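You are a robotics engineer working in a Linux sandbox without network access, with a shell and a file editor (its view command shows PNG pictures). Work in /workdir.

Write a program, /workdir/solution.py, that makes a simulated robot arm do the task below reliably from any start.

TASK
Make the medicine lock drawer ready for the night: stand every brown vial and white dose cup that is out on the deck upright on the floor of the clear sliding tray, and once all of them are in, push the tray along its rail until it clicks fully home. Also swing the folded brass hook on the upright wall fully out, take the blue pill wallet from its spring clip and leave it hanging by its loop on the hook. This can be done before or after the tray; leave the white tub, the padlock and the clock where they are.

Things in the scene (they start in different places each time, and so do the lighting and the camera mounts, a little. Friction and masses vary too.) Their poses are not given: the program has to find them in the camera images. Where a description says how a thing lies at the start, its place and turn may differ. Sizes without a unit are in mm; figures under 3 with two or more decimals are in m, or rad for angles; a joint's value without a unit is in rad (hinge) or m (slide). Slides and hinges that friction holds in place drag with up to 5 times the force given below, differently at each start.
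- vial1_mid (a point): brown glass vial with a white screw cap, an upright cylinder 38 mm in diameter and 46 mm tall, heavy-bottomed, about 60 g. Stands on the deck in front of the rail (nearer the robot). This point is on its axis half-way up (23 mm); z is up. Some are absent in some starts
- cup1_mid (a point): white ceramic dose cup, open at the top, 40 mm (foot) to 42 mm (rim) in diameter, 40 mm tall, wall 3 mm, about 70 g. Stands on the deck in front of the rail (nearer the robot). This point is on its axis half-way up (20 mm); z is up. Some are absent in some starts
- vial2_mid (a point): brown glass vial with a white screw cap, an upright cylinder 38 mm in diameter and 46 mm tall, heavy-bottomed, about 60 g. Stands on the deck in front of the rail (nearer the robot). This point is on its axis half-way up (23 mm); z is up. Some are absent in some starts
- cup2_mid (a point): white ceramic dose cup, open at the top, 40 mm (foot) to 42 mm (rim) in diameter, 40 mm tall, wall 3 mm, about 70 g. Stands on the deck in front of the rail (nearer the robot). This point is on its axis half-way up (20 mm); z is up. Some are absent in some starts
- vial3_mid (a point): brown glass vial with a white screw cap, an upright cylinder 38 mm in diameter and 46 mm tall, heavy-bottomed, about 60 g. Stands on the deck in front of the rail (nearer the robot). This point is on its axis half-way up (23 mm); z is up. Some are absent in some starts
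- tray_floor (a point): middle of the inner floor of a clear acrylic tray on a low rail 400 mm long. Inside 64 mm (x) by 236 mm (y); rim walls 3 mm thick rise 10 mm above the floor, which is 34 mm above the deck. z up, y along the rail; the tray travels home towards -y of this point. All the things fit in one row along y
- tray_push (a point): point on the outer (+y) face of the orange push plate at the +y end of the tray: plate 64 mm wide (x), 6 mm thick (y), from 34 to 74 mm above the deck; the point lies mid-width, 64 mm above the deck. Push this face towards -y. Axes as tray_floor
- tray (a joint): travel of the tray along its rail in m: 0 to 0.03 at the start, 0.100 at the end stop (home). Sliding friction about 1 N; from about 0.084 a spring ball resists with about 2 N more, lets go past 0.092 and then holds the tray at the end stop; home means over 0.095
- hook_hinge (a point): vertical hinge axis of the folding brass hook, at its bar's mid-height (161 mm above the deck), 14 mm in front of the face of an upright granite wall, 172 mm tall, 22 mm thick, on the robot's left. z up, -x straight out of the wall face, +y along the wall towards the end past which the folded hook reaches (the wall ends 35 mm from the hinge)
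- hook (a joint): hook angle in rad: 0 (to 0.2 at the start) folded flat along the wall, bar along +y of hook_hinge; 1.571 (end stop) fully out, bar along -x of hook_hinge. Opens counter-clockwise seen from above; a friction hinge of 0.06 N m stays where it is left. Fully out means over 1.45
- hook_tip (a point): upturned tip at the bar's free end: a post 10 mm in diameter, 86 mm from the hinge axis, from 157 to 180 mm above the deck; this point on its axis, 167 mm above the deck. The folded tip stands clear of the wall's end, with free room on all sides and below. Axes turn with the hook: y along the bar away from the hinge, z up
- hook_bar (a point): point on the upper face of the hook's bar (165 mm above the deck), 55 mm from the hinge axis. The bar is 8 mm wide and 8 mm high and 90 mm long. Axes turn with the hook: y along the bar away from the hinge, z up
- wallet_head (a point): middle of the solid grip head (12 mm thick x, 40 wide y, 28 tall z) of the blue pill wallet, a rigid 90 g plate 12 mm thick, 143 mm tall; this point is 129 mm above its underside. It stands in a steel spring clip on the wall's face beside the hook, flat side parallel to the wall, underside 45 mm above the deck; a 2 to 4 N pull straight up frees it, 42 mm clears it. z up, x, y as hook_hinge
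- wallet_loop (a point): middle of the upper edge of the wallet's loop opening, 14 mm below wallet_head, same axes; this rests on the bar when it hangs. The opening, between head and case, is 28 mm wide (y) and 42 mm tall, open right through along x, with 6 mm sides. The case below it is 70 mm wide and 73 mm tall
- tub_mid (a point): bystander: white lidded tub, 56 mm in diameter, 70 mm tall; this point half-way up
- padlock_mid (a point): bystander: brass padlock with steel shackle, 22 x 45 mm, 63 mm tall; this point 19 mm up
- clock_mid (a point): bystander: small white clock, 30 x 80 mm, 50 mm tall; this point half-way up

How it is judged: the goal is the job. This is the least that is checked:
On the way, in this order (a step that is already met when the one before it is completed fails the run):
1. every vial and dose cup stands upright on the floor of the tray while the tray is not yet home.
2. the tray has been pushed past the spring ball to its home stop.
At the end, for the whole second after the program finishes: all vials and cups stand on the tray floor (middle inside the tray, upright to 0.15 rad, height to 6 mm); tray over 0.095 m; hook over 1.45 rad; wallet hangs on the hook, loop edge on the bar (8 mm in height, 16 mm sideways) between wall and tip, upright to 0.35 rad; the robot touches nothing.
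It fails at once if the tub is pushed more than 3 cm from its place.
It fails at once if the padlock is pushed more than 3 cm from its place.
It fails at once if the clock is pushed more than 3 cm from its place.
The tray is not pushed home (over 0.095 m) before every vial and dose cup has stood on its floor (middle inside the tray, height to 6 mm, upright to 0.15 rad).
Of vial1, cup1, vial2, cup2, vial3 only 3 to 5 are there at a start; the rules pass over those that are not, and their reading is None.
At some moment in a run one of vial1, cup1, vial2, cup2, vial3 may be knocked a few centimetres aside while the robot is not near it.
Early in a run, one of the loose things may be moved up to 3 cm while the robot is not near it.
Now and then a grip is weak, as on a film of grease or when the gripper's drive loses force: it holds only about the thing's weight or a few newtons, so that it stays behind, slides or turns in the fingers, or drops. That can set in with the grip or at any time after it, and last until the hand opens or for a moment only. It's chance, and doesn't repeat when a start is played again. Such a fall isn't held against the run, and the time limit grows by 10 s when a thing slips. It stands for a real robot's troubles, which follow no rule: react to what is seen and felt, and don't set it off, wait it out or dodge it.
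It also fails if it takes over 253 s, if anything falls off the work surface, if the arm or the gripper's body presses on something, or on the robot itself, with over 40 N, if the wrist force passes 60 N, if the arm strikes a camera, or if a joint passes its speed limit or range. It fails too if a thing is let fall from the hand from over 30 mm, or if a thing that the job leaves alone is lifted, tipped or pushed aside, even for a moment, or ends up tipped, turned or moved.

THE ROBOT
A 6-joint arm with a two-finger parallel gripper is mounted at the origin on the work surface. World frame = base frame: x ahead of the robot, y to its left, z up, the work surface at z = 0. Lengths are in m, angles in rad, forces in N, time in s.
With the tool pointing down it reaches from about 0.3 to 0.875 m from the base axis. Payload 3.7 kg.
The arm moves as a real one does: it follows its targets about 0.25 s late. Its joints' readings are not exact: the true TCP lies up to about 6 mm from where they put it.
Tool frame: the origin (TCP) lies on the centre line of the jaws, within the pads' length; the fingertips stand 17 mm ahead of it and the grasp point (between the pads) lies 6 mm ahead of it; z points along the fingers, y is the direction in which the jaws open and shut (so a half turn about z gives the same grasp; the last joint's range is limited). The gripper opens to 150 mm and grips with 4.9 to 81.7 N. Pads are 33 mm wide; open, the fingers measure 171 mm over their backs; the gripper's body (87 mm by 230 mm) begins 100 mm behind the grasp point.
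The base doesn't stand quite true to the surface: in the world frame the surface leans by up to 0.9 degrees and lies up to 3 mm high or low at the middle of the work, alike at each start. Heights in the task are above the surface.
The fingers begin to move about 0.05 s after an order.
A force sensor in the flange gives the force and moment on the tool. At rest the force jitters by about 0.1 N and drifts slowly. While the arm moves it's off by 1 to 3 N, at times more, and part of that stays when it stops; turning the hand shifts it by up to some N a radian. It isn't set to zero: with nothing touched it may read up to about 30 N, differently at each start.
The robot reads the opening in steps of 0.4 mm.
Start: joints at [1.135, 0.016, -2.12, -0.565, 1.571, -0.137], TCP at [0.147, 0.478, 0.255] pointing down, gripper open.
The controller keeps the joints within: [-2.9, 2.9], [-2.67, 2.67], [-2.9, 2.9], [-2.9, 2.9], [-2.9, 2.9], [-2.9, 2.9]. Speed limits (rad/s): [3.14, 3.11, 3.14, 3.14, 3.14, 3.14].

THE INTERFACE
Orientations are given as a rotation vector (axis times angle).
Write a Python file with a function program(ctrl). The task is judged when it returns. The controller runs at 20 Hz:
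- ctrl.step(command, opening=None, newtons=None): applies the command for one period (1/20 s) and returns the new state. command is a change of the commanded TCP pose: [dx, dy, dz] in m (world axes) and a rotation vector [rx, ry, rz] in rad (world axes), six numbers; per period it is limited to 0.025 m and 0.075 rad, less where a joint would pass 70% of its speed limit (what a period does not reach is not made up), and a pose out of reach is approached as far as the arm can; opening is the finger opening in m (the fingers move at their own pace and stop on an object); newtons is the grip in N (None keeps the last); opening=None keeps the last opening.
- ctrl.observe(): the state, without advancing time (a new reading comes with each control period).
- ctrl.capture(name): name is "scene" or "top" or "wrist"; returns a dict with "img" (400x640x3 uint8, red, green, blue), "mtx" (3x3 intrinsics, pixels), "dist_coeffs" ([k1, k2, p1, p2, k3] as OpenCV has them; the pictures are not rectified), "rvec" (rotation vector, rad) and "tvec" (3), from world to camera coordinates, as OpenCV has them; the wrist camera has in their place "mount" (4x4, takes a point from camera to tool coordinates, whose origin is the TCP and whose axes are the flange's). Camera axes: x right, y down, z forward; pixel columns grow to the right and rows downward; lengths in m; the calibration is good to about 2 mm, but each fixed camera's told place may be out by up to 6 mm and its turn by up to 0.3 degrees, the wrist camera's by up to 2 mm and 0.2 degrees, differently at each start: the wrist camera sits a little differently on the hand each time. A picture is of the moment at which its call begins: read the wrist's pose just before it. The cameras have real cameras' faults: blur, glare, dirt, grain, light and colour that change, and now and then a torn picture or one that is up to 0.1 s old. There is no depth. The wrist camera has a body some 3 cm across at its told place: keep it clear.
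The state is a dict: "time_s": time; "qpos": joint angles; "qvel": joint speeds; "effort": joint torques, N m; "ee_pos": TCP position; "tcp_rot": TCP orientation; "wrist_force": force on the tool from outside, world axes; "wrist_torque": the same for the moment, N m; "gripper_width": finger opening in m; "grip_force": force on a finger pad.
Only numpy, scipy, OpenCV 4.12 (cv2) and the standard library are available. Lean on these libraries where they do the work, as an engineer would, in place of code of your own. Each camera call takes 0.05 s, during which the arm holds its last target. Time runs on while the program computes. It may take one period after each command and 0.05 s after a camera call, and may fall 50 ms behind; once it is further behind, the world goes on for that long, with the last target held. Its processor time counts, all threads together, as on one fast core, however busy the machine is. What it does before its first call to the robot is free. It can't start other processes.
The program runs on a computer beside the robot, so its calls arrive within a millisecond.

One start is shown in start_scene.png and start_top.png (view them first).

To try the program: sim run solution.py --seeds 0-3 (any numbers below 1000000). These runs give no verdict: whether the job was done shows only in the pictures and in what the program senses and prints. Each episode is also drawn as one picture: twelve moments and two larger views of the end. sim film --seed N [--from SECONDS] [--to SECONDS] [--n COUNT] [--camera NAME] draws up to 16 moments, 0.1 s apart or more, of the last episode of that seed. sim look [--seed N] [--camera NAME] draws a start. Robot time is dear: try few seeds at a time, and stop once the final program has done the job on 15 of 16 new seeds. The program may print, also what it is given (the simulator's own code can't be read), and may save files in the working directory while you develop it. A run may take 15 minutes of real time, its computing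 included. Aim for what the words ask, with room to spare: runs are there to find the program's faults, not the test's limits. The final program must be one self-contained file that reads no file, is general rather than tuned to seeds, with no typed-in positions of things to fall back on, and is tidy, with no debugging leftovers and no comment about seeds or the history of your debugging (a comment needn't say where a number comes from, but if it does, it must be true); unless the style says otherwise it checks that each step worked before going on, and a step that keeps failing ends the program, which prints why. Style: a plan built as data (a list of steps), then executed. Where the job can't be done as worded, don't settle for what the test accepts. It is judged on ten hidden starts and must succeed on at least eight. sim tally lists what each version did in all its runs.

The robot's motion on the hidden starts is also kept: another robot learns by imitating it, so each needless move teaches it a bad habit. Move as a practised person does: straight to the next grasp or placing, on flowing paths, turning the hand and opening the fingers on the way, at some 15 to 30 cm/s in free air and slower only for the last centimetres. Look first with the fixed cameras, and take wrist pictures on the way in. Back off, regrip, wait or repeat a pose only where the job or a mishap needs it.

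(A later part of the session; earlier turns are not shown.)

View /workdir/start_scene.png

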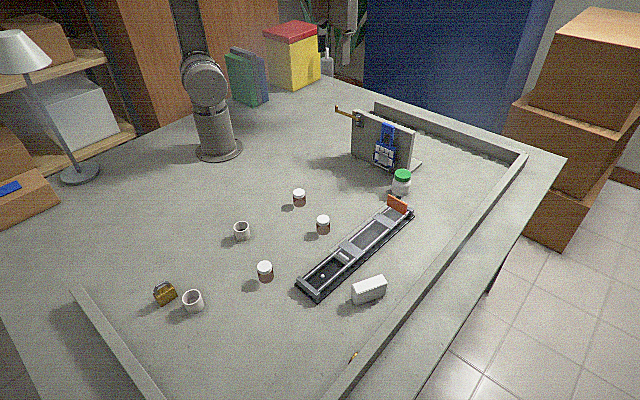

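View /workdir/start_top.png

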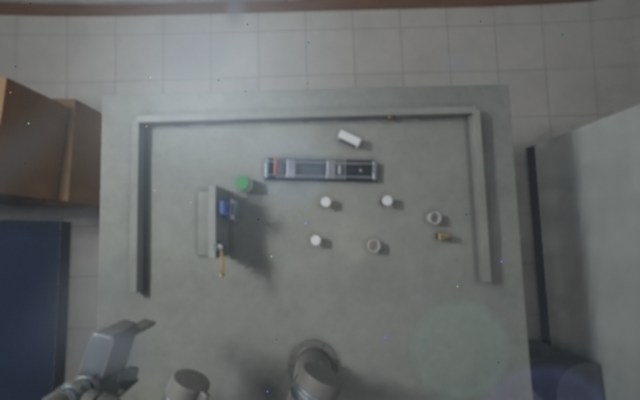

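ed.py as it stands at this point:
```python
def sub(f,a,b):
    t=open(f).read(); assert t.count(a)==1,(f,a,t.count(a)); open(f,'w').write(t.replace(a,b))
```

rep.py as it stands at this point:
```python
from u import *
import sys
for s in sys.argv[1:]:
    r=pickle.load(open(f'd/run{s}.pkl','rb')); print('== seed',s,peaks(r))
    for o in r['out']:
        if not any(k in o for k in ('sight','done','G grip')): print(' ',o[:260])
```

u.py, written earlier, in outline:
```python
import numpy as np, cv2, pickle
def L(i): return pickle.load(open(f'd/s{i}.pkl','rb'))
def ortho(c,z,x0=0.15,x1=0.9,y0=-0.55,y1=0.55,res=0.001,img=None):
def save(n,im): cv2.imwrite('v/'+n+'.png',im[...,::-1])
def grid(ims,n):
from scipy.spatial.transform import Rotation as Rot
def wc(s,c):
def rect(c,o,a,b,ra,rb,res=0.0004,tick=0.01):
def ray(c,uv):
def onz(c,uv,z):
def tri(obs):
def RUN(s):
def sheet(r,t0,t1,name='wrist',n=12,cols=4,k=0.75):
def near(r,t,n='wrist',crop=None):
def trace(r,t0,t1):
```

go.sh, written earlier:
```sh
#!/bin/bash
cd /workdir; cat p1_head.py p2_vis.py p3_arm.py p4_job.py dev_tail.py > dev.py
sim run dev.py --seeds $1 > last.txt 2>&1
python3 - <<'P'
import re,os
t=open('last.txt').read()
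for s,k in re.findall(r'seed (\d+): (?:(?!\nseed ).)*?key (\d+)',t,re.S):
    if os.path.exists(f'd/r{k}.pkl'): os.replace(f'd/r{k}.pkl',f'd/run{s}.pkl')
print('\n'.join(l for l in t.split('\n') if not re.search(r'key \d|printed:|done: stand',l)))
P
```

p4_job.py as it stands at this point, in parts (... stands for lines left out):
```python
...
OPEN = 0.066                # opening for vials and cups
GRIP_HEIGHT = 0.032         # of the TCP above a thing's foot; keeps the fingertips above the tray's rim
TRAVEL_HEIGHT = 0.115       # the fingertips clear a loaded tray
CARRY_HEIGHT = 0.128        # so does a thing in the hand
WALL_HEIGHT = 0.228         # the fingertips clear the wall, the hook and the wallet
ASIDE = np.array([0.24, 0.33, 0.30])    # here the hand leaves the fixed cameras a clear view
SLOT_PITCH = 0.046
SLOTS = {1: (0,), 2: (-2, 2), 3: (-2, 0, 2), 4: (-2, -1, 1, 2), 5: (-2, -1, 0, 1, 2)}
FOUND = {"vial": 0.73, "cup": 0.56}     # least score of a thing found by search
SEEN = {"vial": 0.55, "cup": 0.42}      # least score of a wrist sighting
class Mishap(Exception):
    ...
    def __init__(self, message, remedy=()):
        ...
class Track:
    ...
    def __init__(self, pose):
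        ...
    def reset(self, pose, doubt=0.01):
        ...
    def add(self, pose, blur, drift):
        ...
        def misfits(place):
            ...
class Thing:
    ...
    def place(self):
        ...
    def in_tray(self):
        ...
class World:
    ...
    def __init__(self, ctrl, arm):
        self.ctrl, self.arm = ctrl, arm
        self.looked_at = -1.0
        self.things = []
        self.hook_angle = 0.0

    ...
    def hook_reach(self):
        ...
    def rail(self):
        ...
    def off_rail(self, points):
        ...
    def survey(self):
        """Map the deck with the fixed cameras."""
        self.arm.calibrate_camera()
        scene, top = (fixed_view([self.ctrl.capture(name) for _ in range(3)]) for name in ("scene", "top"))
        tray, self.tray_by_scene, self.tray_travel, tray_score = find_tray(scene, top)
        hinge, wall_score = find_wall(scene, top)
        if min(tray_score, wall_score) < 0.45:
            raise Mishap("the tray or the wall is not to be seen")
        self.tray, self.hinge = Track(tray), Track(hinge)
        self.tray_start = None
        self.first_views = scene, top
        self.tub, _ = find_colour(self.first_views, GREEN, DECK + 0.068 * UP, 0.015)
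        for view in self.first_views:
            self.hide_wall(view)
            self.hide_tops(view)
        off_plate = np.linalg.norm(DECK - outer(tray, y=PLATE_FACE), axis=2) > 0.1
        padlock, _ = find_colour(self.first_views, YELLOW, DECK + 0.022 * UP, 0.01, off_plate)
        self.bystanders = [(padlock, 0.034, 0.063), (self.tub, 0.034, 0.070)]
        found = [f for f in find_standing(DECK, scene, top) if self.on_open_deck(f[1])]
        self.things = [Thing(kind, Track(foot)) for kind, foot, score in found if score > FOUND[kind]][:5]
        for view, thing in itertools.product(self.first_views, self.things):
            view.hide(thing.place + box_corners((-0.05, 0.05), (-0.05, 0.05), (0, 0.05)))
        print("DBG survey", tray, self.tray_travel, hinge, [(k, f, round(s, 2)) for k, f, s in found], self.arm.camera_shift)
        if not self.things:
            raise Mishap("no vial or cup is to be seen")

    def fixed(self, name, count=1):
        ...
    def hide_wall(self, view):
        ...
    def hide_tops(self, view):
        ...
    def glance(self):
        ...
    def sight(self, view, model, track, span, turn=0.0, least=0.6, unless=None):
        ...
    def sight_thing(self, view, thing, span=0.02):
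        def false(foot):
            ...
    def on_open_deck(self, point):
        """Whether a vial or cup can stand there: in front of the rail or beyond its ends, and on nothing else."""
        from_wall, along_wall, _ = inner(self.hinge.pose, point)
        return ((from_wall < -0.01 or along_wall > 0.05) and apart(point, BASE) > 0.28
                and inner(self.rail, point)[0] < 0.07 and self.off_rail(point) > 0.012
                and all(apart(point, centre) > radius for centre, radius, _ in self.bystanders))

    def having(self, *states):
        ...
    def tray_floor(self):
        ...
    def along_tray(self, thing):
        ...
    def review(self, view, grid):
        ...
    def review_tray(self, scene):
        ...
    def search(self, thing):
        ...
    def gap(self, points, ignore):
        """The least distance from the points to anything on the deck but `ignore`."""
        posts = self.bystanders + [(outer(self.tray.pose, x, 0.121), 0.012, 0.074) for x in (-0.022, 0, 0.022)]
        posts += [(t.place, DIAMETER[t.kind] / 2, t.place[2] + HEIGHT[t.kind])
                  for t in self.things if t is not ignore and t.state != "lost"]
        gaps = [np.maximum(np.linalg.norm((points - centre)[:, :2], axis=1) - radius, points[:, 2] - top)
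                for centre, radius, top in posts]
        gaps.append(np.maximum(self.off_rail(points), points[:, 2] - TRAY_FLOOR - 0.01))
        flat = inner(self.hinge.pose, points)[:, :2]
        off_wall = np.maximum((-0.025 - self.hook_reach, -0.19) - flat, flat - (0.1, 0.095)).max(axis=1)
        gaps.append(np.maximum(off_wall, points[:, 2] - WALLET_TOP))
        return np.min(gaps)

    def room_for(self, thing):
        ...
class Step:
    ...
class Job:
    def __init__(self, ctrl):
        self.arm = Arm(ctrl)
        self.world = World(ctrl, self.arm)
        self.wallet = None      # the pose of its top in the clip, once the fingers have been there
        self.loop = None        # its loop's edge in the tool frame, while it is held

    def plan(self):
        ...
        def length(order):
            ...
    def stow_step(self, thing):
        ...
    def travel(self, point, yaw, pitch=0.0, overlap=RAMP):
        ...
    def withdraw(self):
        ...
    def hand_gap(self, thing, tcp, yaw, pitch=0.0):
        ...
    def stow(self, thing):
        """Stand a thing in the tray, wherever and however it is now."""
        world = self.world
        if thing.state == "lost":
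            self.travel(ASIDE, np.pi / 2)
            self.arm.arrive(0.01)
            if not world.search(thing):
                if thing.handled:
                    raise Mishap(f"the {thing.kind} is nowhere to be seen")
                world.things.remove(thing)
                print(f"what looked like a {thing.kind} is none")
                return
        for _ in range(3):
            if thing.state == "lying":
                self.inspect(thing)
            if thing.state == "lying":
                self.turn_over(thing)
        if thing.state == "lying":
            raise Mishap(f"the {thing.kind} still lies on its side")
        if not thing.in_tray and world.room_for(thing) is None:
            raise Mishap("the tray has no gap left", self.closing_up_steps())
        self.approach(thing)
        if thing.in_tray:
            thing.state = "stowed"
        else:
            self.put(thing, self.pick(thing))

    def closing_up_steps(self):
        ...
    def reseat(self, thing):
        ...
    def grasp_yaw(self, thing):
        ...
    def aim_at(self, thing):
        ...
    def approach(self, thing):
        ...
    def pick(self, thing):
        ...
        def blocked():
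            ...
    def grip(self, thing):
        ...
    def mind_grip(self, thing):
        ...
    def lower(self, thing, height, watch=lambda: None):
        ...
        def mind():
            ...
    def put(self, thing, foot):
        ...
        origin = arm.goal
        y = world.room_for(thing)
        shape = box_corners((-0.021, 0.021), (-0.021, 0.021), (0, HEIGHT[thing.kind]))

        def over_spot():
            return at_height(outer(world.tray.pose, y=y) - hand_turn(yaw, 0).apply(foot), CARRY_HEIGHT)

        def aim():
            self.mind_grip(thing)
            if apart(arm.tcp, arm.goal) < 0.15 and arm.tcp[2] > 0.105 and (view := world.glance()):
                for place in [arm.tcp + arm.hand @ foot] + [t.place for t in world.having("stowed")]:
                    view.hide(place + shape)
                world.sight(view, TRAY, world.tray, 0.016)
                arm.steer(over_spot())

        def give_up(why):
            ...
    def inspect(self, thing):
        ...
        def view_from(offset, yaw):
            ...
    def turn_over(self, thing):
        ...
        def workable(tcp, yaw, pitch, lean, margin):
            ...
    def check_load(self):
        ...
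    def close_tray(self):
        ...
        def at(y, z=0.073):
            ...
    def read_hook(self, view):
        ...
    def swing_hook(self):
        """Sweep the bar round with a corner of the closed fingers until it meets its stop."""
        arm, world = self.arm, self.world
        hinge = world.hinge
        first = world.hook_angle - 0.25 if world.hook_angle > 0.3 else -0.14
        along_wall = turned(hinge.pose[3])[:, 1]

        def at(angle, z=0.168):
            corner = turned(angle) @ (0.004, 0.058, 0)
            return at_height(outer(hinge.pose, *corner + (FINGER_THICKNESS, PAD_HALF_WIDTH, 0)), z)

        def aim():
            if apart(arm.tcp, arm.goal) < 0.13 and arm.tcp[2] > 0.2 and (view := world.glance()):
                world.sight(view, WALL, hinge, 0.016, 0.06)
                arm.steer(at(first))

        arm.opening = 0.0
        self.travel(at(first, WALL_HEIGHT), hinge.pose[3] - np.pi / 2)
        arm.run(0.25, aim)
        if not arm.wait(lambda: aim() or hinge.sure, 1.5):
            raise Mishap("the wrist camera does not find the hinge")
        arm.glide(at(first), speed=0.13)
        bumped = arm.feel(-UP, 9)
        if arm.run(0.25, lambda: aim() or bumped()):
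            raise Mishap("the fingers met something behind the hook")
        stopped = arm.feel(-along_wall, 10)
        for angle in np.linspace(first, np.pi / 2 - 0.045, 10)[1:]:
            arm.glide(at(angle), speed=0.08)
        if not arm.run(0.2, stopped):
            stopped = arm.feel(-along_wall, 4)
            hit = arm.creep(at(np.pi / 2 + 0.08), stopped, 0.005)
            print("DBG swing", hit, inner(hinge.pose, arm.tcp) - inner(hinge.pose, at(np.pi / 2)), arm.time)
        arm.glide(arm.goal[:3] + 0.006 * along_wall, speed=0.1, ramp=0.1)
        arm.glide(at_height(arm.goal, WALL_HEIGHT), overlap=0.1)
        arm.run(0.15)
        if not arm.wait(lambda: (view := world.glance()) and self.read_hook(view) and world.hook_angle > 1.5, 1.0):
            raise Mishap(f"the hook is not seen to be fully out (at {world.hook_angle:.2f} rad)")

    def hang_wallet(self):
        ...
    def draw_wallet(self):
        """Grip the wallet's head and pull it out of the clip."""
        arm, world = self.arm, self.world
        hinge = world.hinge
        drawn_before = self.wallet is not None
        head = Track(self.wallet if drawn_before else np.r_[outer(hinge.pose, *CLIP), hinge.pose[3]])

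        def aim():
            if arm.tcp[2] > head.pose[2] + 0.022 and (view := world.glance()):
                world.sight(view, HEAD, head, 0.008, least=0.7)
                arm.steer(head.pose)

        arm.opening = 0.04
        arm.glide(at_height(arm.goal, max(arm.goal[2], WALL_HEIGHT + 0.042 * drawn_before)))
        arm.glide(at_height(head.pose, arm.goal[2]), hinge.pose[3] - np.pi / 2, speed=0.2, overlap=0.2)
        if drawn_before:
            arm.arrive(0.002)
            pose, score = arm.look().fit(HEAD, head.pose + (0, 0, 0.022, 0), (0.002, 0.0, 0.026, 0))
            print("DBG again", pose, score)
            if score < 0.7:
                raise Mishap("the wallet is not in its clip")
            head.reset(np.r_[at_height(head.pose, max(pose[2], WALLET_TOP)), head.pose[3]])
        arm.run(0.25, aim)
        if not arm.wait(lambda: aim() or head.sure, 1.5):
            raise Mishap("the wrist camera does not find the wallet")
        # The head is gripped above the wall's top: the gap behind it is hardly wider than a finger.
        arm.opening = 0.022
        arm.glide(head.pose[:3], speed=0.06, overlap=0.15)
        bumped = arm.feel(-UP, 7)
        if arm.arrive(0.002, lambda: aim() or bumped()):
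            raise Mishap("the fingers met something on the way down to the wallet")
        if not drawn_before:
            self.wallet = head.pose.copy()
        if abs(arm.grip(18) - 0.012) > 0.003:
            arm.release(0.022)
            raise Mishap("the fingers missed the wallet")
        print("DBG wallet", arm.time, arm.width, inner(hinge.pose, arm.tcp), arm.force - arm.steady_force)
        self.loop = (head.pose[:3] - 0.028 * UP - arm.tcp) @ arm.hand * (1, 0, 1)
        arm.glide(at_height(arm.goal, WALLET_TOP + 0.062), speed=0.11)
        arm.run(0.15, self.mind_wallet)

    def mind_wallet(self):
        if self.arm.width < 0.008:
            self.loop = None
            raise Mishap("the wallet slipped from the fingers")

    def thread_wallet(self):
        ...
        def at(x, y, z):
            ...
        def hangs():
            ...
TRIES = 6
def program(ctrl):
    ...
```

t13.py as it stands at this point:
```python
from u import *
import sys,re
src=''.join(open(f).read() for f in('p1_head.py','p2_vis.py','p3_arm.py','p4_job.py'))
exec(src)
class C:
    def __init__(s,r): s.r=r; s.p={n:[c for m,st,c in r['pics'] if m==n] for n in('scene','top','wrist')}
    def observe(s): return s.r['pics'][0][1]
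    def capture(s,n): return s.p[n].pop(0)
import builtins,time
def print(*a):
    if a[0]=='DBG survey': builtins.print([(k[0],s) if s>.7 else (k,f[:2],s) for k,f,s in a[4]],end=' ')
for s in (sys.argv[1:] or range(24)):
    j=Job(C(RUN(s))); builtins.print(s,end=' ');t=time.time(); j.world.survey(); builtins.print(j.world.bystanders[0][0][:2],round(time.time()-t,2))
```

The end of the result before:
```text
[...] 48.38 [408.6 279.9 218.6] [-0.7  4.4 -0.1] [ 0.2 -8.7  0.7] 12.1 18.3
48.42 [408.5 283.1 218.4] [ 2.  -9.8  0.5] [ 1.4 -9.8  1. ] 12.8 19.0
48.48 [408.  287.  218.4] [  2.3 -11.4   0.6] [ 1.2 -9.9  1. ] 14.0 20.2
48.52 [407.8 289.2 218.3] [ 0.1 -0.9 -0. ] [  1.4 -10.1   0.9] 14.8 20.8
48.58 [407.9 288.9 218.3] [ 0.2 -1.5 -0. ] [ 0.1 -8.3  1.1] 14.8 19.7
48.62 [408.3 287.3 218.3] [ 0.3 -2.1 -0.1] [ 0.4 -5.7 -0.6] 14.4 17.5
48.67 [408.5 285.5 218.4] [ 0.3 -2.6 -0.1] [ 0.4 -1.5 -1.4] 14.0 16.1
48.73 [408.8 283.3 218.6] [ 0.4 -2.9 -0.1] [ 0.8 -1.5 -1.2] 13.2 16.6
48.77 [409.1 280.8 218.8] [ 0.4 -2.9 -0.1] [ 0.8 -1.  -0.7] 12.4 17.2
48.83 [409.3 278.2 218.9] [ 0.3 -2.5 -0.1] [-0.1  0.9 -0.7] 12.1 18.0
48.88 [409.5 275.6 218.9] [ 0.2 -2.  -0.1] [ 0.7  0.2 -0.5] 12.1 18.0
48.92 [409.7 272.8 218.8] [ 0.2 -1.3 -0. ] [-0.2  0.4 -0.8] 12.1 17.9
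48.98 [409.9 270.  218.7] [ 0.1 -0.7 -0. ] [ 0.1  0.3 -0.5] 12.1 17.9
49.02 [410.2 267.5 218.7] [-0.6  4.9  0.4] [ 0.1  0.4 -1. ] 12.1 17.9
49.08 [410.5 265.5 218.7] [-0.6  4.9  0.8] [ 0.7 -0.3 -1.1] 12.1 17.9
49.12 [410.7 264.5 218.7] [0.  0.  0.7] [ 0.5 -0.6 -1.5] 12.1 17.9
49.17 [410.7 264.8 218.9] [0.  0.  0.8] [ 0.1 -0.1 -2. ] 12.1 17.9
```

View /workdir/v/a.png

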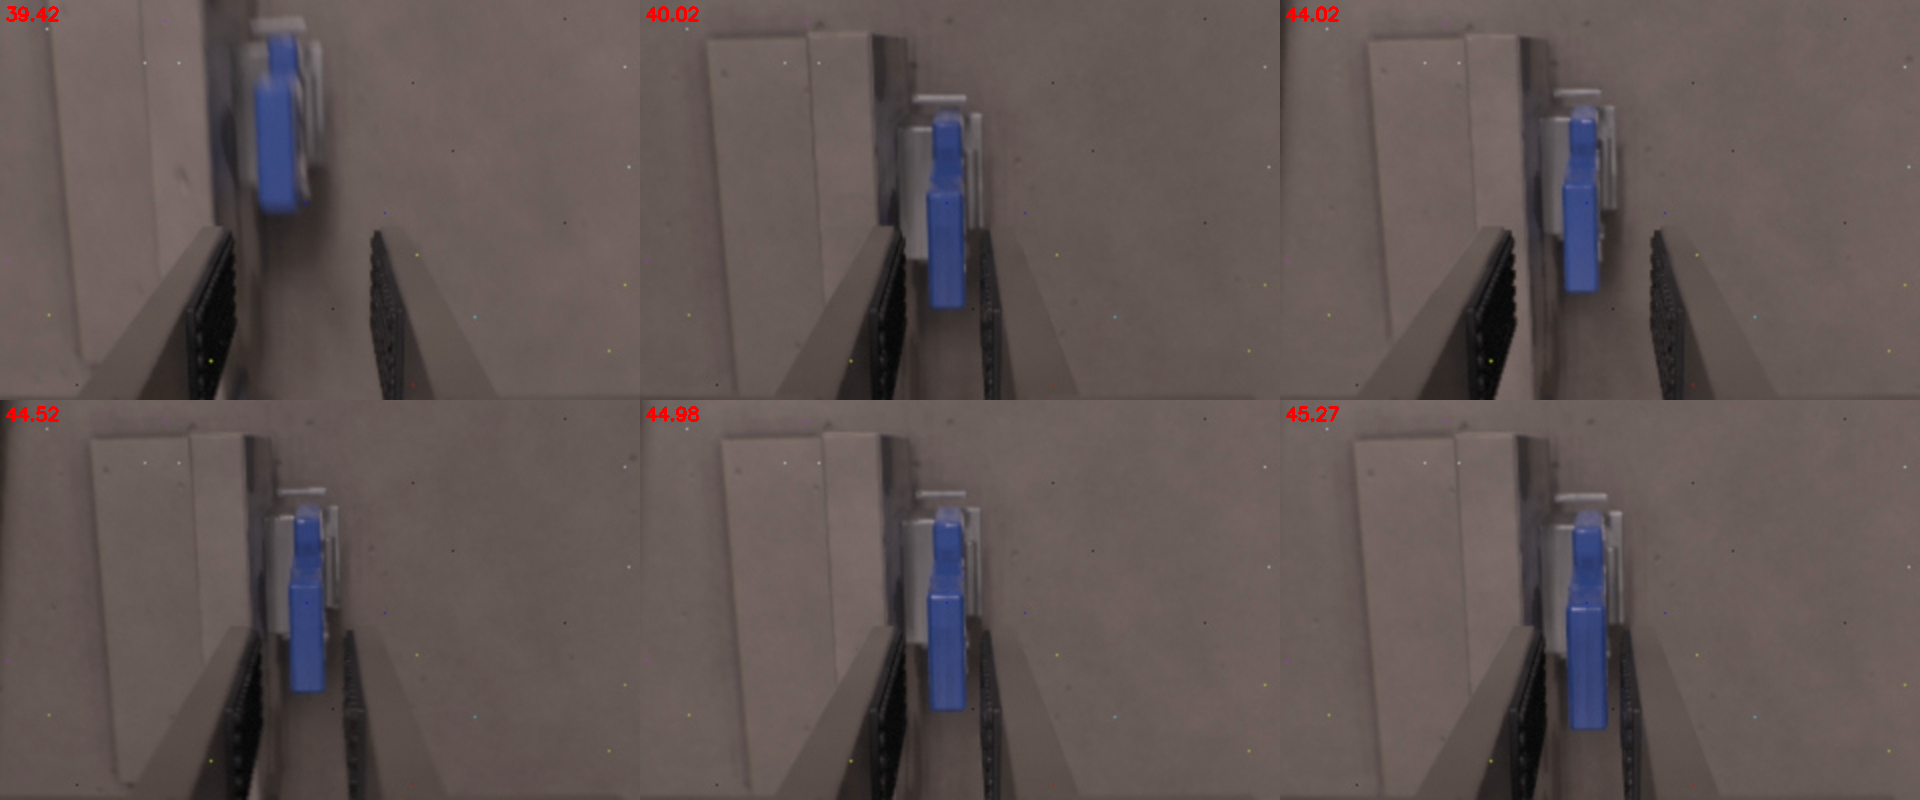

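```bash
cd /workdir; python3 - <<'E'
from ed import sub
t=open('p4_job.py').read()
a=t.index("        drawn_before = self.wallet is not None"); b=t.index("        def aim():",a)
t=t[:a]+"        head = Track(np.r_[outer(hinge.pose, *CLIP), hinge.pose[3]])\n\n"+t[b:]
a=t.index("        arm.glide(at_height(arm.goal, max(arm.goal[2], WALL_HEIGHT + 0.042"); b=t.index("        arm.run(0.25, aim)",a)
t=t[:a]+"        arm.glide(at_height(head.pose, WALL_HEIGHT), hinge.pose[3] - np.pi / 2, speed=0.2, overlap=0.2)\n"+t[b:]
open('p4_job.py','w').write(t)
sub('p4_job.py','''        if not drawn_before:
            self.wallet = head.pose.copy()
''','')
sub('p4_job.py','''        self.wallet = None      # the pose of its top in the clip, once the fingers have been there
        self.loop = None        # its loop's edge in the tool frame, while it is held
''','''        self.loop = None        # the edge of the wallet's loop in the tool frame, while it is held
''')
sub('p4_job.py','''            raise Mishap("the wallet slipped from the fingers")
''','''            raise Mishap("the wallet slipped from the fingers", [Step("seat the wallet in its clip", self.seat_wallet)])

    def seat_wallet(self):
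        """Press a half-drawn wallet back down with the closed fingers, so that its height is known again."""
        arm = self.arm
        seated = outer(self.world.hinge.pose, *CLIP) + (FINGERTIP + 0.001) * UP
        arm.glide(at_height(arm.goal, seated[2] + 0.05))
        arm.glide(seated + 0.05 * UP, overlap=0.15)
        arm.arrive(0.005)
        arm.glide(seated, speed=0.04)
        if arm.arrive(0.001, arm.feel(-UP, 13)) and arm.tcp[2] > seated[2] + 0.004:
            raise Mishap("the wallet does not go back into its clip")
        arm.glide(at_height(arm.goal, WALL_HEIGHT), speed=0.15)
        arm.run(0.1)
''')
E
sed 's/LIFT/0.018/' inject_wal.py > inj.py; ./go.sh 22 inj.py; python3 rep.py 22 | tail -9 | cut -c1-200
```

```text
seed 22: ran (53.54 s, 0.64 s of it while the program computed)
  peaks (forces smoothed over 0.04 s; joint_speed as a share of its limit): {'wrist_N': 16.4, 'joint_speed': 0.41}
     41.6 s  failed to hang the wallet on the hook: the wallet slipped from the fingers
    The tray is loaded and home, and the wallet hangs on the hook.
seed 22 drawn, picture: /workdir/pics/film_70_22.png
1 run

  DBG swing True [ 0.0007 -0.0008  0.0007] 37.9
  DBG hook 38.4 1.5839999999999999 0.9380181312561036
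  DBG wallet 41.0 0.012059 [-0.0066 -0.1196  0.0283] [-1.2584 -1.2825  1.8565]
   41.6 s  failed to hang the wallet on the hook: the wallet slipped from the fingers
  DBG wallet 47.15 0.012059 [-0.0066 -0.1198  0.0283] [-0.7813 -1.7769  1.6362]
  DBG hang True 0.00013465429577183552 51.15
  DBG hung (array([0.4018, 0.3207, 0.193 , 1.7183]), 0.9124404059516059) [0.3998 0.3195 0.193  1.7343]
  DBG row 51.9 vial 1 2 0.75 vial 0 3 0.75 vial -2 0 0.76 cup -1 2 0.71
  The tray is loaded and home, and the wallet hangs on the hook.
```

```bash
cd /workdir; ./go.sh 24-31 | grep -v drawn; ls -t pics | head -3; python3 -c "
import cv2,glob,os
f=max(glob.glob('pics/film*'),key=os.path.getmtime); print(f,cv2.imread(f).shape); os.system(f'cp {f} v/a.png')"
```

View /workdir/v/a.png

```text
seed 24: ran (40.4 s, 0.55 s of it while the program computed)
  peaks (forces smoothed over 0.04 s; joint_speed as a share of its limit): {'wrist_N': 18.05, 'joint_speed': 0.43}
    The tray is loaded and home, and the wallet hangs on the hook.
seed 25: ran (92.2 s, 2.05 s of it while the program computed)
  peaks (forces smoothed over 0.04 s; joint_speed as a share of its limit): {'wrist_N': 18.7, 'joint_speed': 0.42}
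     44.9 s  failed to check the tray once more: not everything is seen to stand in the tray
     50.7 s  failed to stand a vial in the tray: the vial does not stand where it did
    what looked like a vial is none
     54.0 s  failed to check the tray once more: not everything is seen to stand in the tray
     59.6 s  failed to stand a vial in the tray: the vial does not stand where it did
    what looked like a vial is none
     62.9 s  failed to check the tray once more: not everything is seen to stand in the tray
     68.4 s  failed to stand a vial in the tray: the vial does not stand where it did
    what looked like a vial is none
     71.7 s  failed to check the tray once more: not everything is seen to stand in the tray
     77.3 s  failed to stand a vial in the tray: the vial does not stand where it did
    what looked like a vial is none
     80.6 s  failed to check the tray once more: not everything is seen to stand in the tray
     86.1 s  failed to stand a vial in the tray: the vial does not stand where it did
    what looked like a vial is none
     89.5 s  failed to check the tray once more: not everything is seen to stand in the tray
    Giving up: could not check the tray once more in 6 tries; not everything is seen to stand in the tray.
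seed 26: ran (53.39 s, 0.84 s of it while the program computed)
  peaks (forces smoothed over 0.04 s; joint_speed as a share of its limit): {'wrist_N': 21.1, 'joint_speed': 0.44}
     23.4 s  failed to stand a cup in the tray: the cup slipped from the fingers
    The tray is loaded and home, and the wallet hangs on the hook.
seed 27: ran (45.54 s, 0.49 s of it while the program computed)
  peaks (forces smoothed over 0.04 s; joint_speed as a share of its limit): {'wrist_N': 17.85, 'joint_speed': 0.44}
     33.8 s  failed to hang the wallet on the hook: the wallet slipped from the fingers
    The tray is loaded and home, and the wallet hangs on the hook.
seed 28: ran (52.92 s, 0.82 s of it while the program computed)
  peaks (forces smoothed over 0.04 s; joint_speed as a share of its limit): {'wrist_N': 18.22, 'joint_speed': 0.46}
    a cup in the tray has moved by 19 mm
    The tray is loaded and home, and the wallet hangs on the hook.
seed 29: ran (47.46 s, 0.76 s of it while the program computed)
  peaks (forces smoothed over 0.04 s; joint_speed as a share of its limit): {'wrist_N': 19.17, 'joint_speed': 0.42}
     17.5 s  failed to stand a cup in the tray: the cup slipped from the fingers
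     35.5 s  failed to hang the wallet on the hook: the wallet slipped from the fingers
    The tray is loaded and home, and the wallet hangs on the hook.
seed 30: ran (47.06 s, 0.76 s of it while the program computed)
  peaks (forces smoothed over 0.04 s; joint_speed as a share of its limit): {'wrist_N': 17.96, 'joint_speed': 0.44}
     38.2 s  failed to check the tray once more: not everything is seen to stand in the tray
     42.3 s  failed to stand a vial in the tray: the vial does not stand where it did
    what looked like a vial is none
    The tray is loaded and home, and the wallet hangs on the hook.
seed 31: ran (46.3 s, 0.6 s of it while the program computed)
  peaks (forces smoothed over 0.04 s; joint_speed as a share of its limit): {'wrist_N': 15.68, 'joint_speed': 0.43}
    a vial in the tray has moved by 11 mm
    The tray is loaded and home, and the wallet hangs on the hook.
8 run

film_78_31.png
film_78_30.png
film_78_29.png
pics/film_78_31.png (1125, 1200, 3)
```

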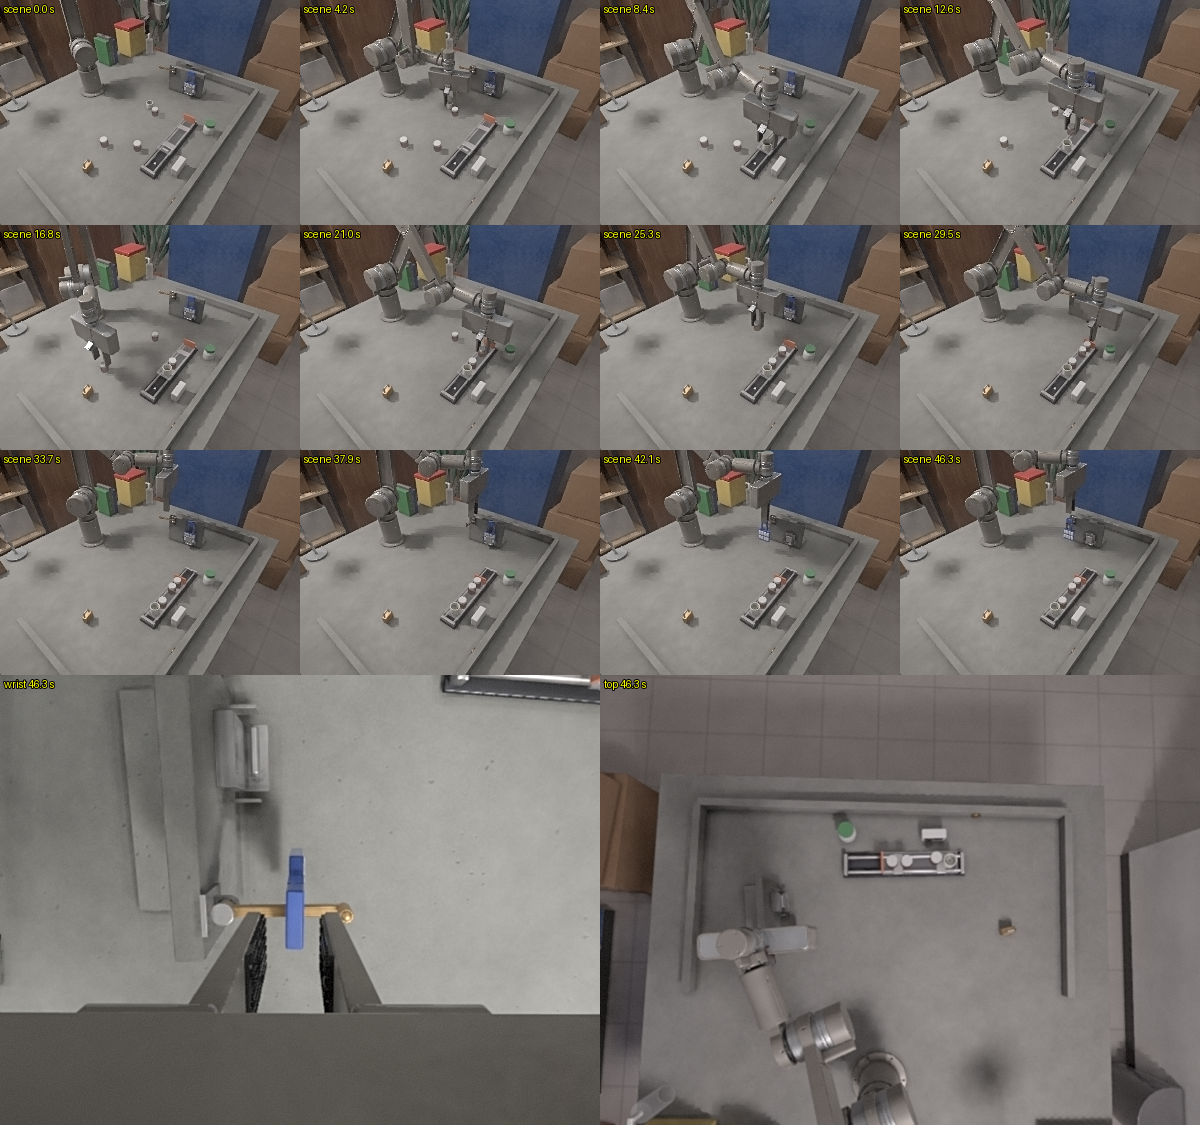

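```bash
cd /workdir; cat > t15.py <<'E'
exec(open('t13.py').read().split('for s in (sys')[0])
def print(*a): pass
ims=[]
for s,t in((25,44.9),(30,38.2)):
    r=RUN(s); j=Job(C(r)); w=j.world; w.survey(); w.hook_angle=1.57
    n,st,c=min([p for p in r['pics'] if p[0]=='scene'],key=lambda p:abs(p[1]['time_s']-t))
    j.arm.read(st); v=fixed_view([c]); j.arm.hide_in(v); w.hide_wall(v); w.hide_tops(v)
    f=[f for f in find_standing(DECK,v) if w.on_open_deck(f[1])]
    builtins.print(s,[(k,inner(w.rail,p),sc) for k,p,sc in f])
    im=cv2.undistort(c['img'],c['mtx'],c['dist_coeffs'])
    for k,p,sc in f: cv2.circle(im,tuple(map(int,v.project((p+.046*UP)[None])[0])),12,(255,0,0),1)
    ims.append(cv2.resize(im,None,fx=1.5,fy=1.5))
save('a',grid(ims,2))
E
python3 t15.py; python3 rep.py 25 30 | cut -c1-160 | grep -A3 -B2 "check the tray" | head -40
```

View /workdir/v/a.png

```text
25 [('vial', array([ 0.049 ,  0.2261, -0.034 ]), 0.8097643852233887)]
30 [('vial', array([ 0.0498,  0.2345, -0.034 ]), 0.7860624194145203)]
  DBG hung (array([0.5009, 0.1365, 0.193 , 1.6363]), 0.9121650060017904) [0.4993 0.1361 0.193  1.6363]
  DBG row 44.9417 vial 2 1 0.79 cup 3 3 0.71 vial 1 -0 0.76 cup 1 2 0.70
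   44.9 s  failed to check the tray once more: not everything is seen to stand in the tray
   50.7 s  failed to stand a vial in the tray: the vial does not stand where it did
  DBG news 0.18310635 [ 0.626 -0.002  0.025]
  what looked like a vial is none
  DBG row 54.05 vial 2 1 0.78 cup 3 3 0.71 vial 1 -0 0.76 cup 1 2 0.69
   54.0 s  failed to check the tray once more: not everything is seen to stand in the tray
   59.6 s  failed to stand a vial in the tray: the vial does not stand where it did
  DBG news 0.18947938 [ 0.626 -0.002  0.025]
  what looked like a vial is none
  DBG row 62.9083 vial 2 1 0.79 cup 3 3 0.71 vial 1 -0 0.76 cup 1 2 0.70
   62.9 s  failed to check the tray once more: not everything is seen to stand in the tray
   68.4 s  failed to stand a vial in the tray: the vial does not stand where it did
  DBG news 0.18062006 [ 0.626 -0.002  0.025]
  what looked like a vial is none
  DBG row 71.675 vial 2 1 0.79 cup 3 3 0.72 vial 1 -0 0.76 cup 1 2 0.71
   71.7 s  failed to check the tray once more: not everything is seen to stand in the tray
   77.3 s  failed to stand a vial in the tray: the vial does not stand where it did
  DBG news 0.18128088 [ 0.626 -0.002  0.025]
  what looked like a vial is none
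  DBG row 80.625 vial 2 1 0.78 cup 3 3 0.72 vial 1 -0 0.76 cup 1 2 0.71
   80.6 s  failed to check the tray once more: not everything is seen to stand in the tray
   86.1 s  failed to stand a vial in the tray: the vial does not stand where it did
  DBG news 0.18337789 [ 0.626 -0.002  0.025]
  what looked like a vial is none
  DBG row 89.4667 vial 2 1 0.78 cup 3 3 0.71 vial 1 -0 0.76 cup 1 2 0.71
   89.5 s  failed to check the tray once more: not everything is seen to stand in the tray
  Giving up: could not check the tray once more in 6 tries; not everything is seen to stand in the tray.
== seed 30 [(25.07, 17), (30.57, 14)]
  DBG survey [ 0.692  -0.1158  0.034   0.0805] 0.09000000000000002 [0.4497 0.2525 0.161  1.6996] [('vial', array([0.542, 0.094, 0.   ]), 0.94), ('vial', array([
  DBG put 8.0583 [ 0.0006 -0.0911  0.0336] -0.00028125481559213017
--
  DBG hung (array([0.4597, 0.206 , 0.193 , 1.6868]), 0.939502927992079) [0.458  0.2055 0.193  1.7108]
  DBG row 38.225 cup 0 2 0.73 vial 2 -2 0.88 vial 2 -4 0.89
   38.2 s  failed to check the tray once more: not everything is seen to stand in the tray
   42.3 s  failed to stand a vial in the tray: the vial does not stand where it did
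  DBG news 0.2721495 [ 0.644 -0.126  0.025]
  what looked like a vial is none
```

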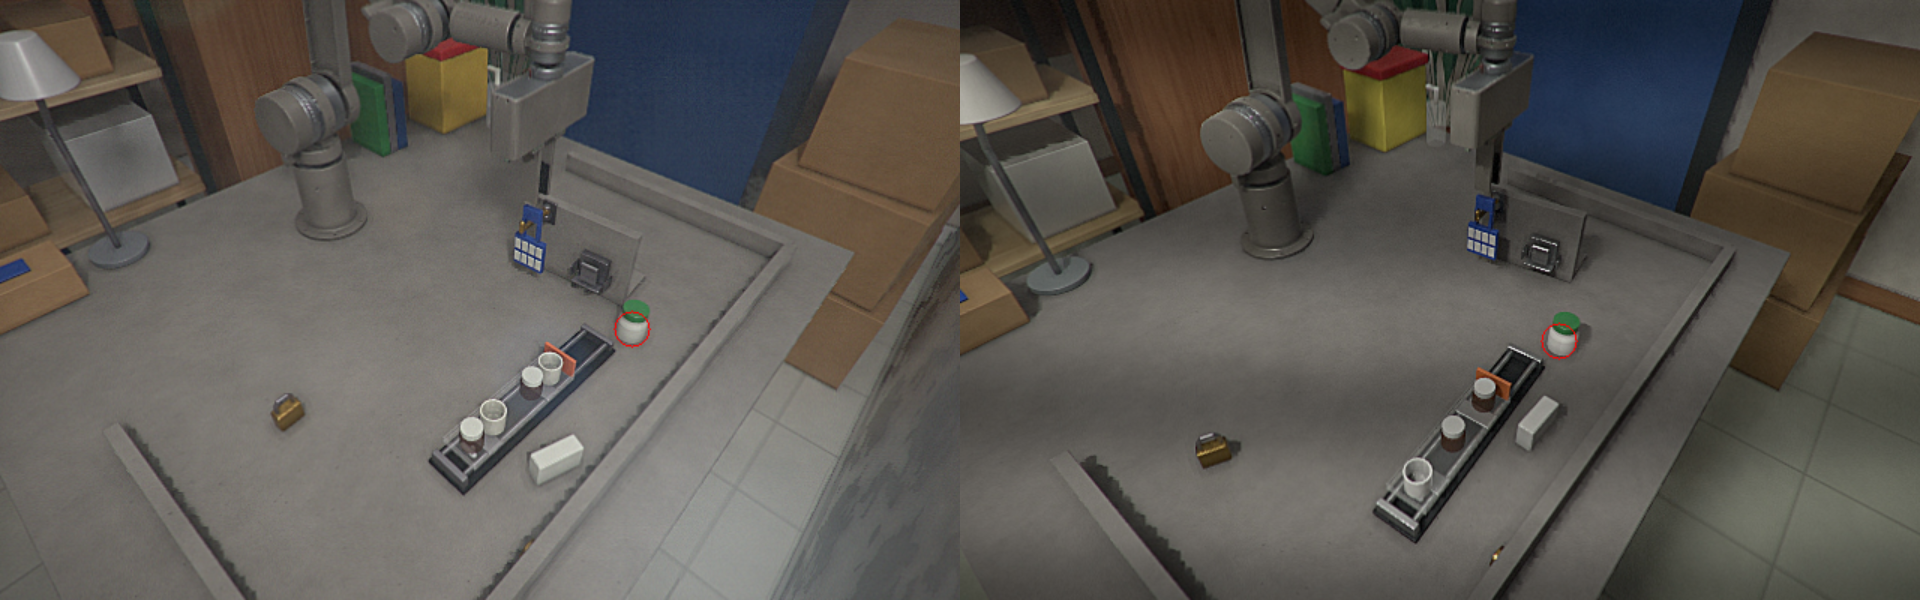

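```bash
cd /workdir; python3 - <<'E'
from ed import sub
sub('p4_job.py','''                and all(apart(point, centre) > radius for centre, radius, _ in self.bystanders))
''','''                and apart(point, self.tub) > 0.054 and apart(point, self.padlock) > 0.03
                and all(apart(point, spot) > 0.015 for spot in self.dismissed))
''')
sub('p4_job.py','''        padlock, _ = find_colour(self.first_views, YELLOW, DECK + 0.022 * UP, 0.01, off_plate)
        self.bystanders = [(padlock, 0.034, 0.063), (self.tub, 0.034, 0.070)]
''','''        self.padlock, _ = find_colour(self.first_views, YELLOW, DECK + 0.022 * UP, 0.01, off_plate)
''')
sub('p4_job.py','''        posts = self.bystanders + [(outer(''','''        posts = [(self.padlock, 0.034, 0.063), (self.tub, 0.034, 0.070)]
        posts += [(outer(''')
sub('p4_job.py','''        self.things = []
''','''        self.things = []
        self.dismissed = []     # places where something only looked like a vial or cup
''')
sub('p4_job.py','''                world.things.remove(thing)
''','''                world.things.remove(thing)
                world.dismissed.append(thing.place)
''')
E
sed -i 's/j.world.bystanders\[0\]\[0\]\[:2\]/j.world.padlock[:2]/' t13.py; python3 t15.py; python3 - <<'E'
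from u import *
for s,t in((27,33.8),(29,35.5),(26,23.4)):
    r=RUN(s); print(s); trace(r,t-1.3,t+0.1)
E
```

```text
25 []
30 []
27
32.53 [554.2 307.5 202.8] [-0.  -0.  -2.8] [0. 0. 0.] 22.2 0.0
32.58 [554.2 307.5 200. ] [-0.  -0.  -2.3] [-0.4 -0.4  0.2] 22.2 0.0
32.63 [554.3 307.5 197.1] [-0.  -0.  -1.7] [0.1 0.2 0.1] 22.2 0.0
32.68 [554.3 307.5 194. ] [-0.  -0.  -1.1] [ 0.3  0.4 -0.9] 22.2 0.0
32.73 [554.1 307.3 191. ] [-0.  -0.  -0.5] [ 0.3  0.1 -0.8] 22.2 0.0
32.78 [554.  307.3 188.5] [-0.  -0.  -0.1] [ 0.1  0.3 -0.3] 22.2 0.0
32.83 [554.  307.2 186.5] [-0. -0. -0.] [-0.   0.3 -0.5] 22.2 0.0
32.88 [554.  307.2 185.1] [0. 0. 0.] [-0.1  0.  -0.7] 22.2 0.0
32.93 [554.1 307.2 184.2] [0. 0. 0.] [-0.5  0.  -0.3] 22.2 0.0
32.98 [554.2 307.3 183.8] [0. 0. 0.] [-0.4 -0.1 -0.4] 22.2 0.0
33.03 [554.3 307.3 183.5] [0. 0. 0.] [-0.  -0.  -0.2] 22.2 0.0
33.08 [554.3 307.3 183.4] [0. 0. 0.] [-0.3  0.  -0.3] 18.3 0.0
33.13 [554.4 307.2 183.3] [0. 0. 0.] [-0.9 -3.5  2.5] 12.1 17.9
33.18 [554.5 307.1 183.3] [0. 0. 0.] [-1.7 -2.1  1.9] 12.1 18.0
33.23 [554.5 307.  183.3] [0.  0.  0.1] [-1.8 -2.2  2.5] 12.1 18.0
33.28 [554.5 307.  183.3] [0.  0.  0.7] [-1.5 -2.4  3.2] 12.1 18.0
33.33 [554.6 307.  183.3] [0.  0.  1.6] [-0.3 -2.1  1.1] 12.1 18.0
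33.38 [554.5 307.  183.2] [0.  0.  2.7] [ 0.1 -2.1  0.7] 12.1 18.0
33.43 [554.5 307.  183.2] [0.  0.1 3.9] [-0.1 -1.7  1.1] 12.1 18.0
33.48 [554.2 306.9 183.1] [0.  0.1 4.8] [ 0.5 -1.4 -0.4] 12.1 18.0
33.53 [553.5 306.8 183.5] [0.  0.1 5.4] [-0.2 -1.1 -3.1] 12.1 18.0
33.58 [553.1 306.7 185.3] [0.  0.1 5.5] [-0.5 -0.8 -3.1] 12.1 18.0
33.63 [553.2 306.8 188.6] [0.  0.1 5.5] [ 0.  -0.9 -3. ] 12.1 18.0
33.68 [553.6 306.9 193.2] [0.  0.1 5.5] [-0.  -0.8 -2.7] 11.7 18.0
33.73 [554.  307.1 198.4] [0.  0.1 5.5] [-0.6 -0.8 -1.6] 10.1 1.1
33.78 [554.6 307.5 204.2] [0.  0.1 5.5] [-0.5  0.3 -1.1] 3.5 0.0
33.83 [554.9 307.6 209.9] [ 0.2  0.  -9.9] [-0.4  0.4 -1.4] 1.2 0.0
33.88 [555.2 307.7 215.4] [  0.3   0.  -13.4] [-0.6 -0.3 -0.6] 0.4 0.0
29
34.21 [635.1 280.3 203.1] [-0.  -0.  -2.8] [0. 0. 0.] 22.2 0.0
34.26 [635.3 280.3 200.3] [-0.  -0.  -2.3] [ 0.3 -0.1  0.4] 22.2 0.0
34.31 [635.4 280.2 197.3] [-0.  -0.  -1.7] [ 0.3  0.4 -0.1] 22.2 0.0
34.36 [635.4 280.2 194.2] [-0.  -0.  -1.1] [ 0.2  0.1 -0.6] 22.2 0.0
34.41 [635.3 280.1 191.3] [-0.  -0.  -0.5] [ 0.2  0.1 -0.5] 22.2 0.0
34.46 [635.2 280.1 188.8] [-0.  -0.  -0.1] [ 0.5  0.2 -0.1] 22.2 0.0
34.51 [635.2 280.  186.7] [-0. -0. -0.] [-0.1 -0.1 -0.4] 22.2 0.0
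34.56 [635.2 280.  185.4] [0. 0. 0.] [ 0.4  0.  -0. ] 22.2 0.0
34.61 [635.3 280.  184.5] [0. 0. 0.] [-0.1 -0.3 -0.1] 22.2 0.0
34.66 [635.4 280.  184. ] [0. 0. 0.] [ 0.2 -0.2 -0.2] 22.2 0.0
34.71 [635.5 280.1 183.8] [0. 0. 0.] [ 0.1  0.1 -0. ] 22.2 0.0
34.76 [635.5 280.1 183.7] [0. 0. 0.] [-0.   0.1  0.4] 18.3 0.0
34.81 [635.7 279.9 183.6] [0. 0. 0.] [-0.1 -3.6  1.9] 12.1 17.3
34.86 [635.8 279.7 183.6] [0. 0. 0.] [-1.4 -2.3  3.1] 12.1 18.0
34.91 [635.8 279.6 183.6] [0.  0.  0.1] [-1.5 -2.5  3.1] 12.1 18.0
34.96 [635.8 279.6 183.6] [0.  0.  0.7] [-1.7 -2.6  3.5] 12.1 18.0
35.01 [635.8 279.6 183.5] [0.  0.  1.6] [ 0.3 -2.3  0.9] 12.1 8.3
35.06 [635.8 279.6 183.4] [0.  0.  2.7] [ 0.5 -2.5  0.6] 12.1 5.4
35.11 [635.8 279.7 183.4] [0.  0.1 3.9] [ 0.7 -2.5  0.5] 12.1 5.2
35.16 [635.4 279.6 183.2] [0.  0.1 4.8] [ 0.5 -2.   0.1] 12.1 5.2
35.21 [634.8 279.5 183.6] [0.  0.1 5.4] [ 0.2 -1.7 -1.7] 12.1 5.2
35.26 [634.5 279.5 185.5] [0.  0.1 5.5] [ 0.2 -1.8 -1.9] 12.1 5.2
35.31 [634.6 279.6 188.9] [0.  0.1 5.5] [ 0.5 -2.1 -1.4] 12.1 5.2
35.36 [635.  279.7 193.5] [0.  0.1 5.5] [-0.  -1.7 -1.5] 12.1 5.2
35.41 [635.4 279.9 198.8] [0.  0.1 5.5] [ 0.2 -0.1 -0.9] 10.1 0.0
35.46 [635.8 280.3 204.4] [0.  0.1 5.5] [ 0.2 -0.2 -1.1] 3.5 0.0
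35.51 [636.  280.4 210.1] [ 0.2  0.  -9.9] [ 0.2  0.2 -0.6] 1.2 0.0
35.56 [636.2 280.6 215.5] [  0.3   0.1 -13.4] [ 0.6 -0.1 -0.3] 0.4 0.0
26
22.10 [424.1 -48.2  88.2] [-0.  -0.1 -7.4] [0. 0. 0.] 66.1 0.0
22.20 [424.1 -48.3  74.2] [ -0.   -0.1 -12.1] [0.3 0.8 0.7] 66.1 0.0
22.25 [423.4 -48.1  66.6] [-0.  -0.  -3.9] [-0.7  0.5  0.2] 66.1 0.0
22.30 [423.2 -48.   59.8] [-0.  -0.  -2.3] [-0.   0.3  0.9] 66.1 0.0
22.35 [423.1 -48.   53.1] [-0. -0. -1.] [ 0.2  0.8 -0. ] 66.1 0.0
22.40 [422.6 -47.9  46.7] [-0.  -0.  -0.2] [ 0.6 -0.1  0.1] 66.1 0.0
22.45 [422.1 -47.7  41.5] [-0. -0. -0.] [-0.3  0.2  0.5] 66.1 0.0
22.50 [421.7 -47.6  37.7] [0. 0. 0.] [ 0.1 -0.3  0.2] 66.1 0.0
22.55 [421.6 -47.6  35.2] [0. 0. 0.] [-0.2 -0.2 -0.2] 66.1 0.0
22.60 [421.7 -47.6  33.9] [0. 0. 0.] [-0.2  0.   0.2] 66.1 0.0
22.65 [422.  -47.7  33.3] [0. 0. 0.] [-0.1  0.2  0.2] 62.2 0.0
22.70 [422.2 -47.7  33.1] [0. 0. 0.] [-0.2 -0.2  0.4] 55.2 0.0
22.75 [422.4 -47.8  33. ] [0. 0. 0.] [-0.1 -0.2  0.3] 46.7 0.0
22.80 [422.4 -47.8  32.9] [0. 0. 0.] [-1.   0.2  2.8] 41.6 14.0
22.85 [422.6 -47.9  32.9] [0. 0. 0.] [-1.2  0.4  4.2] 41.6 14.0
22.90 [422.6 -47.9  32.9] [0.  0.  0.2] [-1.9  0.2  6.4] 41.6 13.9
22.95 [422.7 -47.9  32.9] [0.  0.  1.2] [-2.1  0.5  8. ] 41.6 13.9
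23.00 [422.6 -47.9  32.7] [0.  0.  2.9] [ 0.5 -0.4  0.6] 42.0 4.2
23.05 [422.5 -47.9  32.7] [0.  0.1 5. ] [ 0.5 -0.3  0.7] 42.4 3.2
23.10 [421.9 -47.7  32.5] [0.  0.1 7.1] [ 0.4 -0.3 -0.2] 42.4 3.1
23.15 [420.9 -47.5  33.2] [0.  0.1 8.8] [ 0.4 -0.1 -1.1] 42.4 3.0
23.20 [420.1 -47.3  35.4] [0.  0.1 9.8] [ 0.2  0.5 -1.1] 42.4 3.0
23.25 [419.8 -47.2  39.4] [ 0.   0.1 10. ] [-0.5  0.  -1.4] 42.0 2.8
23.30 [419.8 -47.2  45.1] [ 0.   0.1 10. ] [ 0.3  0.4 -1.8] 40.8 3.2
23.35 [420.1 -47.3  52.1] [ 0.   0.1 10. ] [-0.5 -0.3 -1.5] 40.8 3.0
23.40 [420.6 -47.4  60.3] [0.  0.1 9.5] [ 0.8 -0.1 -1.4] 30.0 0.0
23.45 [421.1 -47.5  69.3] [-0.3 -0.  -9.9] [ 0.2  0.5 -0.9] 12.8 0.0
23.50 [421.8 -47.7  78.7] [ -0.4   0.  -14.7] [-0.8  0.1 -0.5] 4.7 0.0
```

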